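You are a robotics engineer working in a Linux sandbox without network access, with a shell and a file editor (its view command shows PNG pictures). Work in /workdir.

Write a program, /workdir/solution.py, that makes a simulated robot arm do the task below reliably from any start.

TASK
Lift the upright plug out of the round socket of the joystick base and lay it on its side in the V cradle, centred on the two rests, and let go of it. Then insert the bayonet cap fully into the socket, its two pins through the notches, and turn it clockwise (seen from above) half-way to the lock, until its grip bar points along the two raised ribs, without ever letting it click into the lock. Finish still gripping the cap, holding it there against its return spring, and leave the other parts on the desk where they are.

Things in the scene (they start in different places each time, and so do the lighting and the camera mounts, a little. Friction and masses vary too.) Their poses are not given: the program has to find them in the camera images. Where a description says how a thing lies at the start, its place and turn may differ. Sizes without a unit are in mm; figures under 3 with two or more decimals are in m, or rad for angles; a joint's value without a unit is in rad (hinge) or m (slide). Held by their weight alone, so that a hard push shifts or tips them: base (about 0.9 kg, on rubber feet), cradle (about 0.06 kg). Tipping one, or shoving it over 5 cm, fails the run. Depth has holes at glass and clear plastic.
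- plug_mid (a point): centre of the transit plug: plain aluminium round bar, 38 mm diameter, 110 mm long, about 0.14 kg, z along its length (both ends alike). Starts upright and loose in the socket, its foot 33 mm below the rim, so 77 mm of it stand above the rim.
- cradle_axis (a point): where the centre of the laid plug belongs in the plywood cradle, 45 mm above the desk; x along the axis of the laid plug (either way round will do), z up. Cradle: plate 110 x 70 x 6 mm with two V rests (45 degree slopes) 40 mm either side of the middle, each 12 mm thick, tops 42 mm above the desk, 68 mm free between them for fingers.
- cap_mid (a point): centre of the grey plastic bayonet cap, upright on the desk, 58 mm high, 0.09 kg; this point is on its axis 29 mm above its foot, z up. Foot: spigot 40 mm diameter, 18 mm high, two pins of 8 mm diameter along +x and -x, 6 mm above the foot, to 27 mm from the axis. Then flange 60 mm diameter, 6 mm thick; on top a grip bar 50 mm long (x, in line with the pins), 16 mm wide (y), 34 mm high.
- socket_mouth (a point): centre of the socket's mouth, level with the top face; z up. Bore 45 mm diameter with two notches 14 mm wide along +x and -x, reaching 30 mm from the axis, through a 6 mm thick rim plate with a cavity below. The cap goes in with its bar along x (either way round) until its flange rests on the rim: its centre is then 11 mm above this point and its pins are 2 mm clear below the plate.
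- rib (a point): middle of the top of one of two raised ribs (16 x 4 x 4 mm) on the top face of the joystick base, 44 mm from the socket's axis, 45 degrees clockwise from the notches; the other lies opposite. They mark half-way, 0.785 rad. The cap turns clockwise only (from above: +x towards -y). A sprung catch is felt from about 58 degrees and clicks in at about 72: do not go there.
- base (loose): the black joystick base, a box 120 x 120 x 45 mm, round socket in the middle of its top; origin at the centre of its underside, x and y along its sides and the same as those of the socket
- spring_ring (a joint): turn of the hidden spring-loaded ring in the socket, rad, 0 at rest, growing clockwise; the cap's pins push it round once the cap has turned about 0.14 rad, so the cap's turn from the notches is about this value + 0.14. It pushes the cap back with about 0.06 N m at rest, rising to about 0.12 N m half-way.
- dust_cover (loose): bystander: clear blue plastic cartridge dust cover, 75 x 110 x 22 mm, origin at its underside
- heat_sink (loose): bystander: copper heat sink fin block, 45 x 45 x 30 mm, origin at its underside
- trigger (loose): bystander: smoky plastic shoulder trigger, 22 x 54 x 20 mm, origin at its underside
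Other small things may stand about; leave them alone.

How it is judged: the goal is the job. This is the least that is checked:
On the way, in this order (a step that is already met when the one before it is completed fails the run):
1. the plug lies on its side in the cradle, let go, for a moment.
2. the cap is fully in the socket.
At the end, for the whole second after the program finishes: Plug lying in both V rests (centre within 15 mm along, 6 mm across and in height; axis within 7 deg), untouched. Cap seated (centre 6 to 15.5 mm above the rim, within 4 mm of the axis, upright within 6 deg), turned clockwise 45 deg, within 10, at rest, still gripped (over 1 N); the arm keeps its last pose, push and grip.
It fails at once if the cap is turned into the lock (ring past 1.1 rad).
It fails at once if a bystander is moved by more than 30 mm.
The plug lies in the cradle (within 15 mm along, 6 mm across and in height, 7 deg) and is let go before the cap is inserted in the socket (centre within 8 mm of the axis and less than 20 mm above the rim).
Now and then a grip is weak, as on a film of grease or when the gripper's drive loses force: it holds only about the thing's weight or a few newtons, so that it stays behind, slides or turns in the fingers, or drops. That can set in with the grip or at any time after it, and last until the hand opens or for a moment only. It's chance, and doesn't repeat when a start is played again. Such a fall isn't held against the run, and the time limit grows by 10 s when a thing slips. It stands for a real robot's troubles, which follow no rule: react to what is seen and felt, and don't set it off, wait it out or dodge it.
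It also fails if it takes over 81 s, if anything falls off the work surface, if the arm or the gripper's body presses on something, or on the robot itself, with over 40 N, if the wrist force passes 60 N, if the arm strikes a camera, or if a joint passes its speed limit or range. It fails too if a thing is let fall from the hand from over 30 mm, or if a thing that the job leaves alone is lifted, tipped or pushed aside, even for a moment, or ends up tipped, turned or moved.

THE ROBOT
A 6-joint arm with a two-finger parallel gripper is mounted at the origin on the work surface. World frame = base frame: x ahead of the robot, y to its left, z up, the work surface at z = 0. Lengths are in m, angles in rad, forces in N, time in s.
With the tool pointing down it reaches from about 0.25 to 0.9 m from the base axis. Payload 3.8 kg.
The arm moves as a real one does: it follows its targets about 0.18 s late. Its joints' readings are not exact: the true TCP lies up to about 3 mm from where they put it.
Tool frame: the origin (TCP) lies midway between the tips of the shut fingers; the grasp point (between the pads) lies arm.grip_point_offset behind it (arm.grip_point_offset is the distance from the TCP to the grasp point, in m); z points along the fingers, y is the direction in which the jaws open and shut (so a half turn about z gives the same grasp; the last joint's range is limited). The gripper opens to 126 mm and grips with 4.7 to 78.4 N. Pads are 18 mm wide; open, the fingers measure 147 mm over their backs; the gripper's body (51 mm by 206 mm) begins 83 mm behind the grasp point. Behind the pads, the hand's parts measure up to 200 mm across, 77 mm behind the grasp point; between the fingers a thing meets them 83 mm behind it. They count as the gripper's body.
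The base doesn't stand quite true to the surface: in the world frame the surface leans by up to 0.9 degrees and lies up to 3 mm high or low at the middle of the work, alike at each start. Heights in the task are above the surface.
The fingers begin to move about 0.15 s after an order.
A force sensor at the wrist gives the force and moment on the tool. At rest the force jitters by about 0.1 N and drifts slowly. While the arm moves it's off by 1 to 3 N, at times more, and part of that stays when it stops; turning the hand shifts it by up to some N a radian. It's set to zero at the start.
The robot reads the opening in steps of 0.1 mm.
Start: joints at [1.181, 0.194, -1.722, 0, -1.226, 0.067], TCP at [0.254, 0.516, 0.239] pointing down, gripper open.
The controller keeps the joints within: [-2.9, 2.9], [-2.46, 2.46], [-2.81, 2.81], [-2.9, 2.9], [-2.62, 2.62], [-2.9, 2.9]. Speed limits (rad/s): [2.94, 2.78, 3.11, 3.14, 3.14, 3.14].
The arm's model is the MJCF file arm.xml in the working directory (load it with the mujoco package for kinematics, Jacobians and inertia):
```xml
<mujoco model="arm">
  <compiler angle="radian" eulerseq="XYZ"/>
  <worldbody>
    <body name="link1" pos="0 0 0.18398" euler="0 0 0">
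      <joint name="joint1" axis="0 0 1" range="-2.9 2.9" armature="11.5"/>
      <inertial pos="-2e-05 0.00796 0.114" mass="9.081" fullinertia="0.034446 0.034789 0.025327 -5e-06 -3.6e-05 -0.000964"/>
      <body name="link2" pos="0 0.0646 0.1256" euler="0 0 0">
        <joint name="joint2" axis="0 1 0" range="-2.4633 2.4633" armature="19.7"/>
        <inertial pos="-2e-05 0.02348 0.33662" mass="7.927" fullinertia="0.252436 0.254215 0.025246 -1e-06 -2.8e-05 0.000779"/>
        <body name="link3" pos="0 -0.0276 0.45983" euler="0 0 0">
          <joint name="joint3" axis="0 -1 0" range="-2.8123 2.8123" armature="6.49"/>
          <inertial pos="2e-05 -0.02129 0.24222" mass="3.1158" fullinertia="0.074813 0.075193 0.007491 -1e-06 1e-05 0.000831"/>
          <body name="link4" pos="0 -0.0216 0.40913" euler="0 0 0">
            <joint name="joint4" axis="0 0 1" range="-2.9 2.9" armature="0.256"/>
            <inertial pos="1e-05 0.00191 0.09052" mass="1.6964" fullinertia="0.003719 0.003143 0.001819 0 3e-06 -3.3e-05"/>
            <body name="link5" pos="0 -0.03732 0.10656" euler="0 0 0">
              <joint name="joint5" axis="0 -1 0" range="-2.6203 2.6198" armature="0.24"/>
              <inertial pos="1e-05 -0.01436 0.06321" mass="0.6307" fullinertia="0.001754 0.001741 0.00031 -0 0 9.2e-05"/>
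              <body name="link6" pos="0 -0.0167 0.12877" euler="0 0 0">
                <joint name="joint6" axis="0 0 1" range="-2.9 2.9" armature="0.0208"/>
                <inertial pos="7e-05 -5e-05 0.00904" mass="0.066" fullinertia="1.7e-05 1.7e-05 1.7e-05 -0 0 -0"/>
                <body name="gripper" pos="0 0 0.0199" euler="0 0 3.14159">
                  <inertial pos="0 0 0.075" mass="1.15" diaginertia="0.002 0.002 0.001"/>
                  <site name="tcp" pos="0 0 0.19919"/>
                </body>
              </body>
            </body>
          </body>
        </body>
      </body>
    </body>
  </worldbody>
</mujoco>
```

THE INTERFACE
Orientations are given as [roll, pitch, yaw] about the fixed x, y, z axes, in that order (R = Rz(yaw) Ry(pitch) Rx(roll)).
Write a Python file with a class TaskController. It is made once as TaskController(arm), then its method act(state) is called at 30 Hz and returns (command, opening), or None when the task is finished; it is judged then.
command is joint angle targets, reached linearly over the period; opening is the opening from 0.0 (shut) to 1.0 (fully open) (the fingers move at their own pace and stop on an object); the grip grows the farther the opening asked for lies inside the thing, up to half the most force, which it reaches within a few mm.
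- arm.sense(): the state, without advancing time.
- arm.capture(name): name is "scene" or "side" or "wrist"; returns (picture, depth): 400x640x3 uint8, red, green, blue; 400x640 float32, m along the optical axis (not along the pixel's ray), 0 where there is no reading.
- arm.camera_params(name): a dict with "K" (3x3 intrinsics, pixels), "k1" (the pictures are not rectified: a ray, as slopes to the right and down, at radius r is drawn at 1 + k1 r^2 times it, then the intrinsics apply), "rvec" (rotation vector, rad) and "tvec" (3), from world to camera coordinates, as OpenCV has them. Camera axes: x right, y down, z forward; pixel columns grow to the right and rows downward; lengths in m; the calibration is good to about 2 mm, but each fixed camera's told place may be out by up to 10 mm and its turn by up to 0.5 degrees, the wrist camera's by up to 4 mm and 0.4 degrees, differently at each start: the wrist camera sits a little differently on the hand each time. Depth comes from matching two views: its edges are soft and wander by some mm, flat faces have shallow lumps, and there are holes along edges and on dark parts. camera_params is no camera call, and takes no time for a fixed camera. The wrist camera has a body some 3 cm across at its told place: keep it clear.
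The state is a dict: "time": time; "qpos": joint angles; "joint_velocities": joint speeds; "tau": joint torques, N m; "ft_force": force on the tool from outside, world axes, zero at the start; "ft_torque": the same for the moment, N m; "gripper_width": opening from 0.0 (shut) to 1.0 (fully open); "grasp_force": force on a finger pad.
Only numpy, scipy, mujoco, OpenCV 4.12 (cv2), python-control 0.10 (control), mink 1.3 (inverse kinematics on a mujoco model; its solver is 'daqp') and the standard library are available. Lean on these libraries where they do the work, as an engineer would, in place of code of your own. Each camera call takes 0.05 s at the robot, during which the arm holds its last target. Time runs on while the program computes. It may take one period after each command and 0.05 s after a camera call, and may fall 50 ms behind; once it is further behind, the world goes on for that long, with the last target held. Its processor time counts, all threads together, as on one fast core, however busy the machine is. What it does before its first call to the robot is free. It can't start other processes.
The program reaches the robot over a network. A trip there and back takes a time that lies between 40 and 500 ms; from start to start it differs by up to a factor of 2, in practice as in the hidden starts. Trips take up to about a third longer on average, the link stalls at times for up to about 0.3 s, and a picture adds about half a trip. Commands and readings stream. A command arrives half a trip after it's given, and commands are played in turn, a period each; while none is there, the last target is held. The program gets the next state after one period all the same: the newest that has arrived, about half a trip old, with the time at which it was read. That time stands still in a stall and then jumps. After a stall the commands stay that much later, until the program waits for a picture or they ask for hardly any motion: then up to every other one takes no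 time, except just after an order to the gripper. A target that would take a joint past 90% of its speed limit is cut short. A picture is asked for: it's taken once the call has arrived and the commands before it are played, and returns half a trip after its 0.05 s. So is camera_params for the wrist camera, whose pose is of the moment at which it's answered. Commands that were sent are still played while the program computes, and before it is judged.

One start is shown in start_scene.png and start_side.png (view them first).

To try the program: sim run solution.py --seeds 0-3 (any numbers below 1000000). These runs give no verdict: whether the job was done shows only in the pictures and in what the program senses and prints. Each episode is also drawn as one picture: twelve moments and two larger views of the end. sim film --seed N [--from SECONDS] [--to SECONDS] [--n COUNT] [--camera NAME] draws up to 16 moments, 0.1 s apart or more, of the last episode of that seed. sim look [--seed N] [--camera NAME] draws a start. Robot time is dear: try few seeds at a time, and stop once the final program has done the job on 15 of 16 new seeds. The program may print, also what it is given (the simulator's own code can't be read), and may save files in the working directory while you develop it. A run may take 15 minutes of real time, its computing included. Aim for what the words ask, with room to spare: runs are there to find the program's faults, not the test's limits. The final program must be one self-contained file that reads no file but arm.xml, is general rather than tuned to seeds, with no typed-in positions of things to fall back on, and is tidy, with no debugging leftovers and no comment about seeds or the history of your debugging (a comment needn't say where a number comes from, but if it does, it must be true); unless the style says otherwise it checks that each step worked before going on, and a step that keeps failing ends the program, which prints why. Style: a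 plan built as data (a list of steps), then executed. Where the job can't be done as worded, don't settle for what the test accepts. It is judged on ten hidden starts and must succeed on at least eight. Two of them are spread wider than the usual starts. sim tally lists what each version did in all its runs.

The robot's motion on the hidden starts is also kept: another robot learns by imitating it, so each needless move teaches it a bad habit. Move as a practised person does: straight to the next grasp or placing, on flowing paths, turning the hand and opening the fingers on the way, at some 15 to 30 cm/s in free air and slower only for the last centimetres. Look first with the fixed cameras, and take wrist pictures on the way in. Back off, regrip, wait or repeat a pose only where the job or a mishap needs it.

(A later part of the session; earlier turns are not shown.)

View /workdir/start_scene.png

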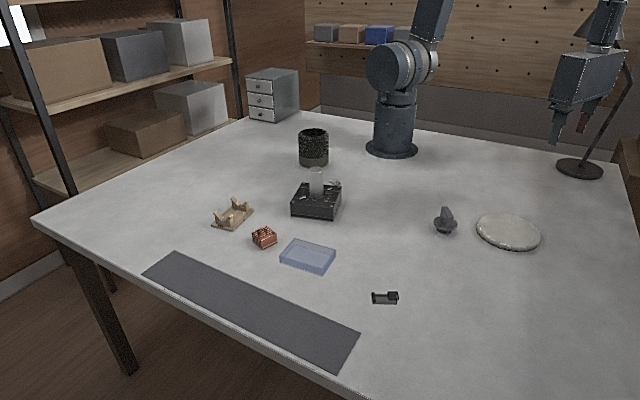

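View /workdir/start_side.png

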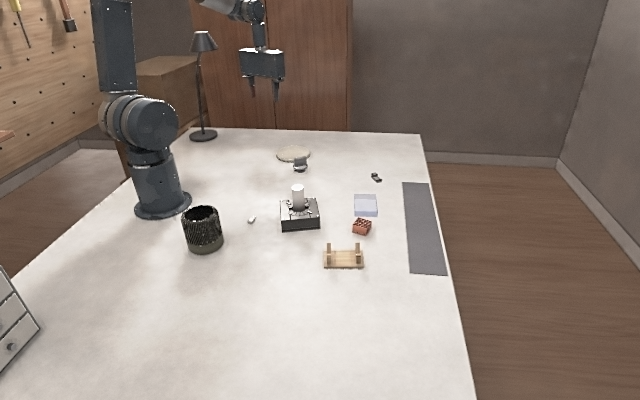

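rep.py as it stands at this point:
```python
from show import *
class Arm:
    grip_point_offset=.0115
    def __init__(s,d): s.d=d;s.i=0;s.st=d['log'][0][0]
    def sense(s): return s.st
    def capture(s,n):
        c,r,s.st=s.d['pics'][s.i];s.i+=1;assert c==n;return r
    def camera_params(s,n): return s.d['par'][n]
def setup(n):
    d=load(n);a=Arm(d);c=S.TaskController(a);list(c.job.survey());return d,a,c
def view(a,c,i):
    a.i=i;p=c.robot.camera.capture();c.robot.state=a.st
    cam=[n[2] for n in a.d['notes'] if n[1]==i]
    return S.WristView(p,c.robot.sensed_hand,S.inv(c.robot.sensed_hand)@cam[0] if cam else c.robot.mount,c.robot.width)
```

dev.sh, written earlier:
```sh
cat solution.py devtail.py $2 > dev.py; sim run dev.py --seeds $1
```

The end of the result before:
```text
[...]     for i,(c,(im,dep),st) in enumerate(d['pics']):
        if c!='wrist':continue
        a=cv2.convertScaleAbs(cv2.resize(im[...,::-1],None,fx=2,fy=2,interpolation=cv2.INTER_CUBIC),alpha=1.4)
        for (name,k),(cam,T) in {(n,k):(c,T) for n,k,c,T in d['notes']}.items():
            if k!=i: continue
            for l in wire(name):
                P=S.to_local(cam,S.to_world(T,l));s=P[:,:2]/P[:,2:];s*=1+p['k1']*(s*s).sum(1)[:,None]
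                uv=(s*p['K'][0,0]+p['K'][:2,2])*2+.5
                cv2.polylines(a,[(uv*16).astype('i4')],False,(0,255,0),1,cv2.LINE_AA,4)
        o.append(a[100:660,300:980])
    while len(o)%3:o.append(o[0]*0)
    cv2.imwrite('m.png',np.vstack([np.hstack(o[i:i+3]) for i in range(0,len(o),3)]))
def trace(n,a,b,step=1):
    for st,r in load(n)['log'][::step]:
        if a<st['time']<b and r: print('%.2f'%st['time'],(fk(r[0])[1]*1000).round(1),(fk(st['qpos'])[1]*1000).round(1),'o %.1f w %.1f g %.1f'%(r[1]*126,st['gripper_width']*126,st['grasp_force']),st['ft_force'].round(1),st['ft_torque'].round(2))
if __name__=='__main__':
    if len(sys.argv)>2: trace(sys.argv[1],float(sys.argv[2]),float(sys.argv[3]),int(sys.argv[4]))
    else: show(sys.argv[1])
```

```bash
cd /workdir && cp solution.py v_prev.py && sh dev.sh 1001 2>&1 | tee out.txt; ls data | wc -l; ls -t data | head -50
```

```text
seed 1001: ran (22.91 s, 0.54 s of it while the program computed)
  peaks (forces smoothed over 0.04 s; joint_speed as a share of its limit): {'wrist_N': 15.12, 'joint_speed': 0.48}
  printed:
      0.6 s  done: survey the desk
         socket d [-0.6 -3.1 -4.2] r[-0.3  0.4 90. ] yaw 17 notch 1.1 -1.9
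         seen True plug [ 0.442 -0.147  0.063] d [-0.9 -0.7 -4. ] r[ 0.1  0.5 -0. ] 
      4.0 s  done: approach the plug
      5.6 s  done: grip the plug
         held plug d [0.1 0.  0.9] r[0.  0.1 0. ]
         seen True cradle [0.444 0.257 0.043] d [-1.7  1.3 -1.8] r[0.  0.2 1.1] 
      8.3 s  done: carry the plug to the cradle
         seen True plug [0.444 0.256 0.043] d [-1.7  0.6  0.7] r[179.7   0.    0.1] in cradle [ 0.7 -0.6 -0.7]
     10.4 s  done: lay the plug
         seen True cap [ 0.627 -0.268  0.029] d [-0.2  0.2 -0. ] r[ 0.8 -0.1  5.4] 
     13.5 s  done: approach the cap
     15.2 s  done: grip the cap
         held cap d [0.5 0.  0. ] r[ 0.  -0.1  0. ]
         socket d [ 0.2 -2.2  3.3] r[-0.7 -0.1  1.6] yaw 18 notch 2.2 -1.0
         edges d [0.3 0.8 0. ] r[-0.  -0.  -1.2] vs before [ 0.5 -1.4  3.3] r[-0.7 -0.1  0.4]
     17.3 s  done: carry the cap to the socket
     19.4 s  done: insert the cap
     19.4 s  done: secure the grip
         held cap d [-0.2  0.   0.1] r[0.  0.3 0. ]
         edges d [ 1.4 -1.4  0. ] r[ 0.  -0.  -0.7] vs before [0.5 1.4 0.2] r[ 0.2 -0.  -0.4]
     21.4 s  done: turn the cap half-way
     21.5 s  done: hold the cap
    the job is done
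    end turn -44.0 [ 0.5 -0.8 11.5] r[ -0.3  -0.7 136. ] Fz 11.7 log 14065
seed 1001 drawn, picture: /workdir/pics/film_122_1001.png
1 run
93
r_14065.pkl
r_27577.pkl
r_26420.pkl
g_26148.pkl
g_25907.pkl
g_25910.pkl
g_25903.pkl
g_25788.pkl
g_25571.pkl
g_25586.pkl
g_25567.pkl
g_25431.pkl
g_25235.pkl
g_25238.pkl
g_25231.pkl
g_25031.pkl
g_24940.pkl
g_24945.pkl
g_24905.pkl
g_24650.pkl
g_24606.pkl
g_24632.pkl
g_24603.pkl
g_24313.pkl
g_24310.pkl
g_24293.pkl
g_24276.pkl
g_23976.pkl
g_23967.pkl
g_23973.pkl
g_23970.pkl
g_23640.pkl
g_23631.pkl
g_23637.pkl
g_23634.pkl
g_23304.pkl
g_23298.pkl
g_23295.pkl
g_23301.pkl
g_22964.pkl
g_22960.pkl
g_22958.pkl
g_22963.pkl
old
r_19564.pkl
r_19563.pkl
r_19562.pkl
r_19566.pkl
r_13075.pkl
r_13055.pkl
```

```bash
cd /workdir && cat > nev.py <<'E'
from rep import *
import glob,sys,os
for f in sorted(glob.glob('data/r_*.pkl')+glob.glob('data/old/r_*.pkl'),key=os.path.getmtime)[-70:]:
    d=pickle.load(open(f,'rb'))
    a=Arm(d);c=S.TaskController(a)
    bases=[(k,T) for n,k,cam,T in d['notes'] if n=='base']
    out=[]
    for k in sorted({k for k,_ in bases})[:2]:
        try: v=view(a,c,k)
        except Exception as e: continue
        for T in [T for kk,T in bases if kk==k]:
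            out.append('%d:%5.1f %5.1f'%(k,1000*S.notch_evidence(v,T),1000*S.notch_evidence(v,T@S.spin(z=np.pi/2))))
    print(f[-12:],' | '.join(out))
E
python nev.py
```

```bash
cd /workdir && python show.py 14065; sim tally | tail -8
```

View /workdir/m.png

```text
a/r_4776.pkl 2:  1.3  -2.1
a/r_4775.pkl 2:  1.3  -1.9 | 7:  2.1  -2.0
a/r_6637.pkl 2:  1.4  -1.9 | 6:  2.3  -1.9
a/r_6641.pkl 2:  0.8  -2.0 | 6:  2.5  -1.8
a/r_6642.pkl 2:  1.1  -1.9 | 7:  2.0  -1.7
a/r_6639.pkl 2:  1.4  -2.2 | 6:  2.4  -1.5
/r_10974.pkl 2:  0.8  -2.0 | 6:  1.8  -1.6
/r_10973.pkl 2:  1.4  -2.2 | 6:  1.3  -1.1
/r_10980.pkl 2:  1.4  -2.0
/r_10977.pkl 2:  2.4  -1.7 | 11:  2.5  -1.6
/r_12571.pkl 
/r_12912.pkl 2:  1.8  -1.8 | 6:  0.9  -1.0
/r_17856.pkl 2:  1.7  -1.4 | 6:  1.5  -2.0 | 6:  1.6  -2.3
/r_17857.pkl 2:  2.6  -1.5 | 7:  2.6  -0.8 | 7:  2.3  -1.3
/r_17855.pkl 2:  2.1  -1.4 | 8:  2.1  -1.1 | 8:  1.9  -1.1
/r_17852.pkl 2:  2.1  -2.0 | 6:  1.9  -1.8 | 6:  1.8  -1.8
/r_18991.pkl 2:  1.3  -1.6 | 6:  1.9  -1.0 | 6:  1.4  -1.1
/r_18994.pkl 2:  1.2  -2.0 | 6:  1.7  -0.9 | 6:  2.5  -0.9
/r_24208.pkl 2:  1.6  -1.7 | 4:  2.3  -1.9
/r_25242.pkl 2:  1.5  -1.9 | 9:  1.6  -1.0 | 9:  1.3  -0.9
/r_26759.pkl 2:  1.6  -2.0
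/r_27967.pkl 2:  2.1  -1.6 | 6:  2.5  -1.1 | 6:  1.7  -1.1
/r_29102.pkl 2:  1.6  -2.0
/r_29964.pkl 2:  0.6  -1.8 | 19:  1.8  -1.2 | 19:  1.8  -1.2
/r_31459.pkl 2:  1.8  -1.8 | 6:  2.6  -1.1 | 6:  2.3  -1.0
ta/r_409.pkl 2:  2.0  -2.3
a/r_2420.pkl 2:  1.6  -2.0 | 12:  2.5  -1.1 | 12:  2.0  -1.1
a/r_4152.pkl 2:  2.0  -1.9 | 6:  1.6  -1.8 | 6:  2.6  -1.8
a/r_5109.pkl 2:  2.2  -1.9 | 6:  1.6  -0.8 | 6:  1.7  -0.8
a/r_6773.pkl 2:  1.7  -2.0
a/r_7684.pkl 2:  1.8  -2.0 | 6:  2.5  -1.0 | 6:  1.6  -1.4
a/r_8640.pkl 2:  2.5  -1.9 | 9:  1.7  -1.1 | 9:  1.5  -1.1
/r_10152.pkl 2:  2.5  -2.1 | 9:  2.9  -0.9 | 9:  2.6  -0.9
/r_11315.pkl 2:  1.8  -1.8 | 6:  2.6  -1.0 | 6:  1.6  -1.0
/r_11314.pkl 2:  2.3  -1.7 | 6:  1.9  -1.0 | 6:  2.1  -1.0
/r_11313.pkl 2:  1.6  -1.2 | 6:  2.5  -1.9 | 6:  2.4  -1.8
/r_11312.pkl 2:  1.6  -1.9 | 6:  1.7  -0.9 | 6:  1.7  -0.8
/r_12985.pkl 2:  1.4  -1.8 | 6:  2.3  -1.0 | 6:  1.6  -1.0
/r_13058.pkl 2:  1.2  -2.0 | 6:  2.4  -1.2 | 6:  2.2  -1.2
/r_13055.pkl 2:  1.4  -2.0 | 6:  1.7  -1.0 | 6:  2.6  -1.1
/r_13075.pkl 2:  1.0  -1.8 | 6:  1.4  -1.0 | 6:  1.8  -1.8
/r_19566.pkl 2:  1.9  -1.0 | 6:  2.9  -1.9 | 6:  2.5  -1.9
/r_19562.pkl 2:  1.9  -1.6 | 6:  2.0  -1.0 | 6:  1.2  -1.0
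/r_19563.pkl 2:  1.2  -2.0 | 6:  2.6  -1.1 | 6:  1.9  -1.1
/r_19564.pkl 2:  2.4  -1.7 | 6:  2.3  -1.0 | 6:  2.4  -1.5
/r_26420.pkl 2:  2.1  -1.7 | 11:  2.6  -1.1 | 11:  2.3  -1.6
/r_27577.pkl 2:  2.4  -1.9 | 6:  1.8  -1.0 | 6:  1.6  -1.0
/r_14065.pkl 2:  1.1  -1.9 | 6:  2.2  -1.0 | 6:  2.2  -1.0
```

```text
version 21, dev.py: 1 runs, on seeds 17; peak wrist force 12 N, highest fall 21 mm, largest shift of a thing to be left alone 0 mm
version 22, dev.py: 1 runs, on seeds 19; peak wrist force 9 N, highest fall 43 mm, largest shift of a thing to be left alone 10 mm
version 23, dev.py: 8 runs, on seeds 100-107; peak wrist force 18 N, highest fall 1 mm, largest shift of a thing to be left alone 0 mm
version 24, dev.py: 4 runs, on seeds 101-102,106-107; peak wrist force 20 N, highest fall 0 mm, largest shift of a thing to be left alone 0 mm
version 25, dev.py: 1 runs, on seeds 21; peak wrist force 13 N, highest fall 0 mm, largest shift of a thing to be left alone 0 mm
version 26, dev.py: 1 runs, on seeds 22; peak wrist force 17 N, highest fall 0 mm, largest shift of a thing to be left alone 0 mm
version 27, solution.py as it stands: 16 runs, on seeds 1000-1015; peak wrist force 42 N, highest fall 1 mm, largest shift of a thing to be left alone 0 mm
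version 28, dev.py: 1 runs, on seeds 1001; peak wrist force 15 N, highest fall 0 mm, largest shift of a thing to be left alone 0 mm
```

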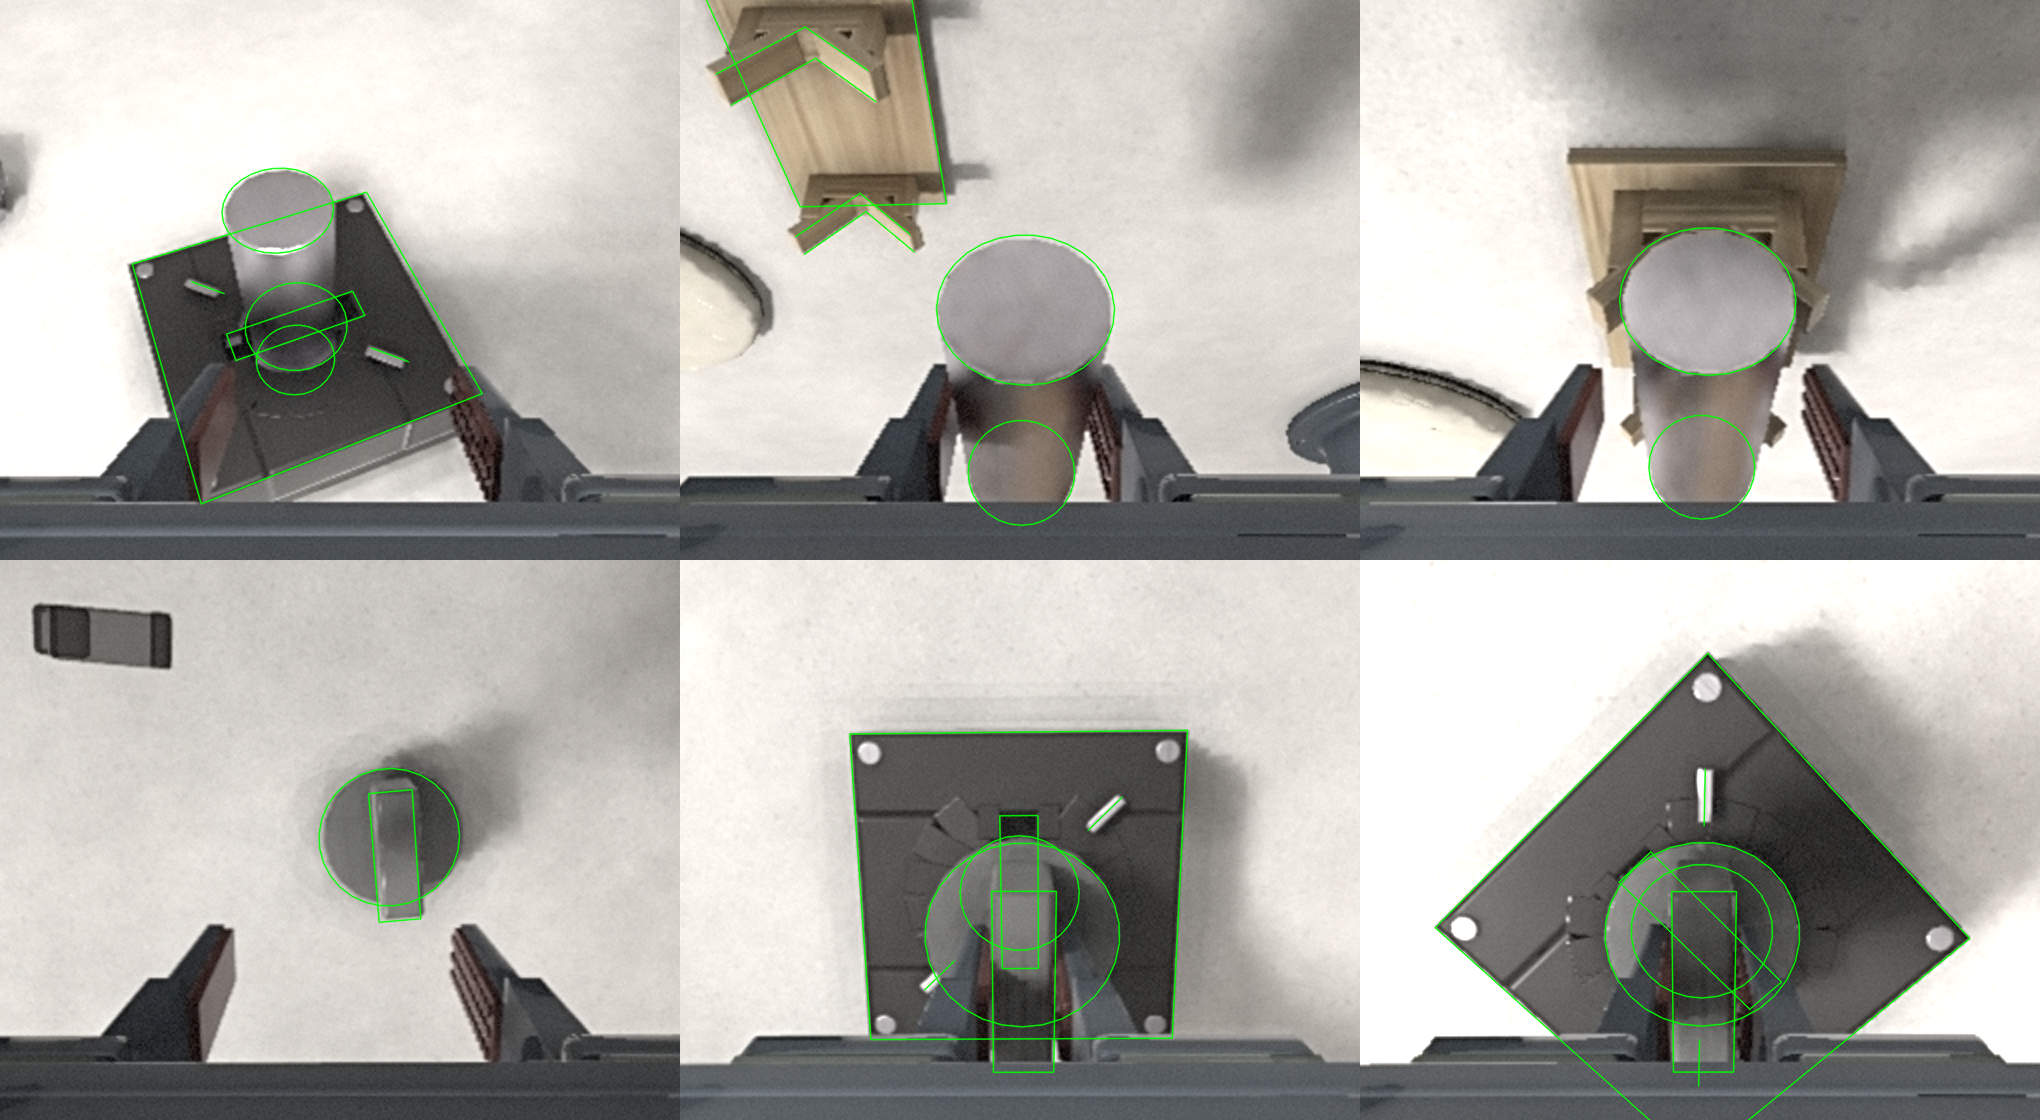

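```bash
cd /workdir && cat > nev2.py <<'E'
from rep import *
import glob,sys,os
rng=np.random.default_rng(0)
for f in sorted(glob.glob('data/r_*.pkl')+glob.glob('data/old/r_*.pkl'),key=os.path.getmtime)[-18:]:
    d=pickle.load(open(f,'rb'))
    a=Arm(d);c=S.TaskController(a)
    bases=[(k,T) for n,k,cam,T in d['notes'] if n=='base']
    ks=sorted({k for k,_ in bases})
    if len(ks)<2: continue
    k=ks[1];v=view(a,c,k);T=[T for kk,T in bases if kk==k][-1]
    R=[]
    for i in range(25):
        g=T@S.pose(rng.uniform(-1,1,3)*(.005,.005,.006),rng.uniform(-1,1,3)*(.012,.012,.04))
        F=S.fit(S.base_shape,g,S.around(v.points,g[:3,3],.11))
        m=S.notch_evidence(v,F)-S.notch_evidence(v,F@S.spin(z=np.pi/2))
        try:
            E=S.centre_on_edges(v,F);m2=S.notch_evidence(v,E)-S.notch_evidence(v,E@S.spin(z=np.pi/2))
        except S.Mishap: E=F;m2=np.nan
        e=S.inv(T)@F;e2=S.inv(T)@E
        R.append([m*1e3,m2*1e3,S.norm(e[:2,3])*1e3,abs(e[2,3])*1e3,abs(np.degrees(S.heading(e))),S.norm(e2[:2,3])*1e3,abs(np.degrees(S.heading(e2)))])
    R=np.array(R);print(f[-12:],'min margins',R[:,:2].min(0).round(1),'max err sdf xy,z,yaw',R[:,2:5].max(0).round(1),'edges',R[:,5:].max(0).round(1))
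E
python nev2.py; grep -A22 "seed 1001" final.txt | head -30; ls pics | grep 1001
```

```text
a/r_7684.pkl min margins [3.5 3. ] max err sdf xy,z,yaw [1.9 0.  0.5] edges [0. 0.]
a/r_8640.pkl min margins [-0.3  2.6] max err sdf xy,z,yaw [4.9 0.  1.1] edges [0. 0.]
/r_10152.pkl min margins [2.1 3.5] max err sdf xy,z,yaw [1.3 0.  1.4] edges [0. 0.]
/r_11315.pkl min margins [0.8 2.6] max err sdf xy,z,yaw [3.3 0.  0.4] edges [0. 0.]
/r_11314.pkl min margins [2.9 3. ] max err sdf xy,z,yaw [1.3 0.  0.4] edges [0. 0.]
/r_11313.pkl min margins [1.1 4.1] max err sdf xy,z,yaw [3.4 0.  1.8] edges [0. 0.]
/r_11312.pkl min margins [2.4 2.5] max err sdf xy,z,yaw [1.4 0.  0.2] edges [0. 0.]
/r_12985.pkl min margins [-0.4  2.6] max err sdf xy,z,yaw [4.7 0.  1.2] edges [0. 0.]
/r_13058.pkl min margins [3.6 3.4] max err sdf xy,z,yaw [1.2 0.  0. ] edges [0. 0.]
/r_13055.pkl min margins [2.7 3.7] max err sdf xy,z,yaw [1.2 0.  0.9] edges [0. 0.]
/r_13075.pkl min margins [2.4 3.6] max err sdf xy,z,yaw [1.5 0.  0.9] edges [0. 0.]
/r_19566.pkl min margins [4.7 4.4] max err sdf xy,z,yaw [1.1 0.  0.6] edges [0. 0.]
/r_19562.pkl min margins [3.  2.2] max err sdf xy,z,yaw [1.7 0.  0.8] edges [0. 0.]
/r_19563.pkl min margins [3.6 3. ] max err sdf xy,z,yaw [1.3 0.  0.8] edges [0. 0.]
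/r_19564.pkl min margins [3.4 3.8] max err sdf xy,z,yaw [1.4 0.  0.1] edges [0. 0.]
/r_26420.pkl min margins [3.7 3.8] max err sdf xy,z,yaw [1.9 0.  0.5] edges [0. 0.]
/r_27577.pkl min margins [2.7 2.6] max err sdf xy,z,yaw [0.9 0.  0.2] edges [0. 0.]
/r_14065.pkl min margins [3.  3.2] max err sdf xy,z,yaw [1.2 0.  1.2] edges [0. 0.]
seed 1001: ran (28.93 s, 0.46 s of it while the program computed)
  peaks (forces smoothed over 0.04 s; joint_speed as a share of its limit): {'wrist_N': 41.56, 'joint_speed': 0.48}
  printed:
      0.6 s  done: survey the desk
      3.9 s  done: approach the plug
      5.5 s  done: grip the plug
      8.2 s  done: carry the plug to the cradle
     10.3 s  done: lay the plug
     13.4 s  done: approach the cap
     15.1 s  done: grip the cap
     19.3 s  done: carry the cap to the socket
     22.2 s  could not insert the cap: the cap did not go fully in
     23.3 s  done: carry the cap to the socket
     25.4 s  done: insert the cap
     25.4 s  done: secure the grip
     27.4 s  done: turn the cap half-way
     27.5 s  done: hold the cap
    the job is done
seed 1002: ran (22.67 s, 0.54 s of it while the program computed)
  peaks (forces smoothed over 0.04 s; joint_speed as a share of its limit): {'wrist_N': 5.64, 'joint_speed': 0.47}
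  printed:
      0.6 s  done: survey the desk
      3.8 s  done: approach the plug
--
seed 1001 drawn, picture: /workdir/pics/film_121_1001.png
seed 1002 drawn, picture: /workdir/pics/film_121_1002.png
seed 1003 drawn, picture: /workdir/pics/film_121_1003.png
seed 1004 drawn, picture: /workdir/pics/film_121_1004.png
seed 1005 drawn, picture: /workdir/pics/film_121_1005.png
seed 1006 drawn, picture: /workdir/pics/film_121_1006.png
film_121_1001.png
film_122_1001.png
part_2_1001.png
```

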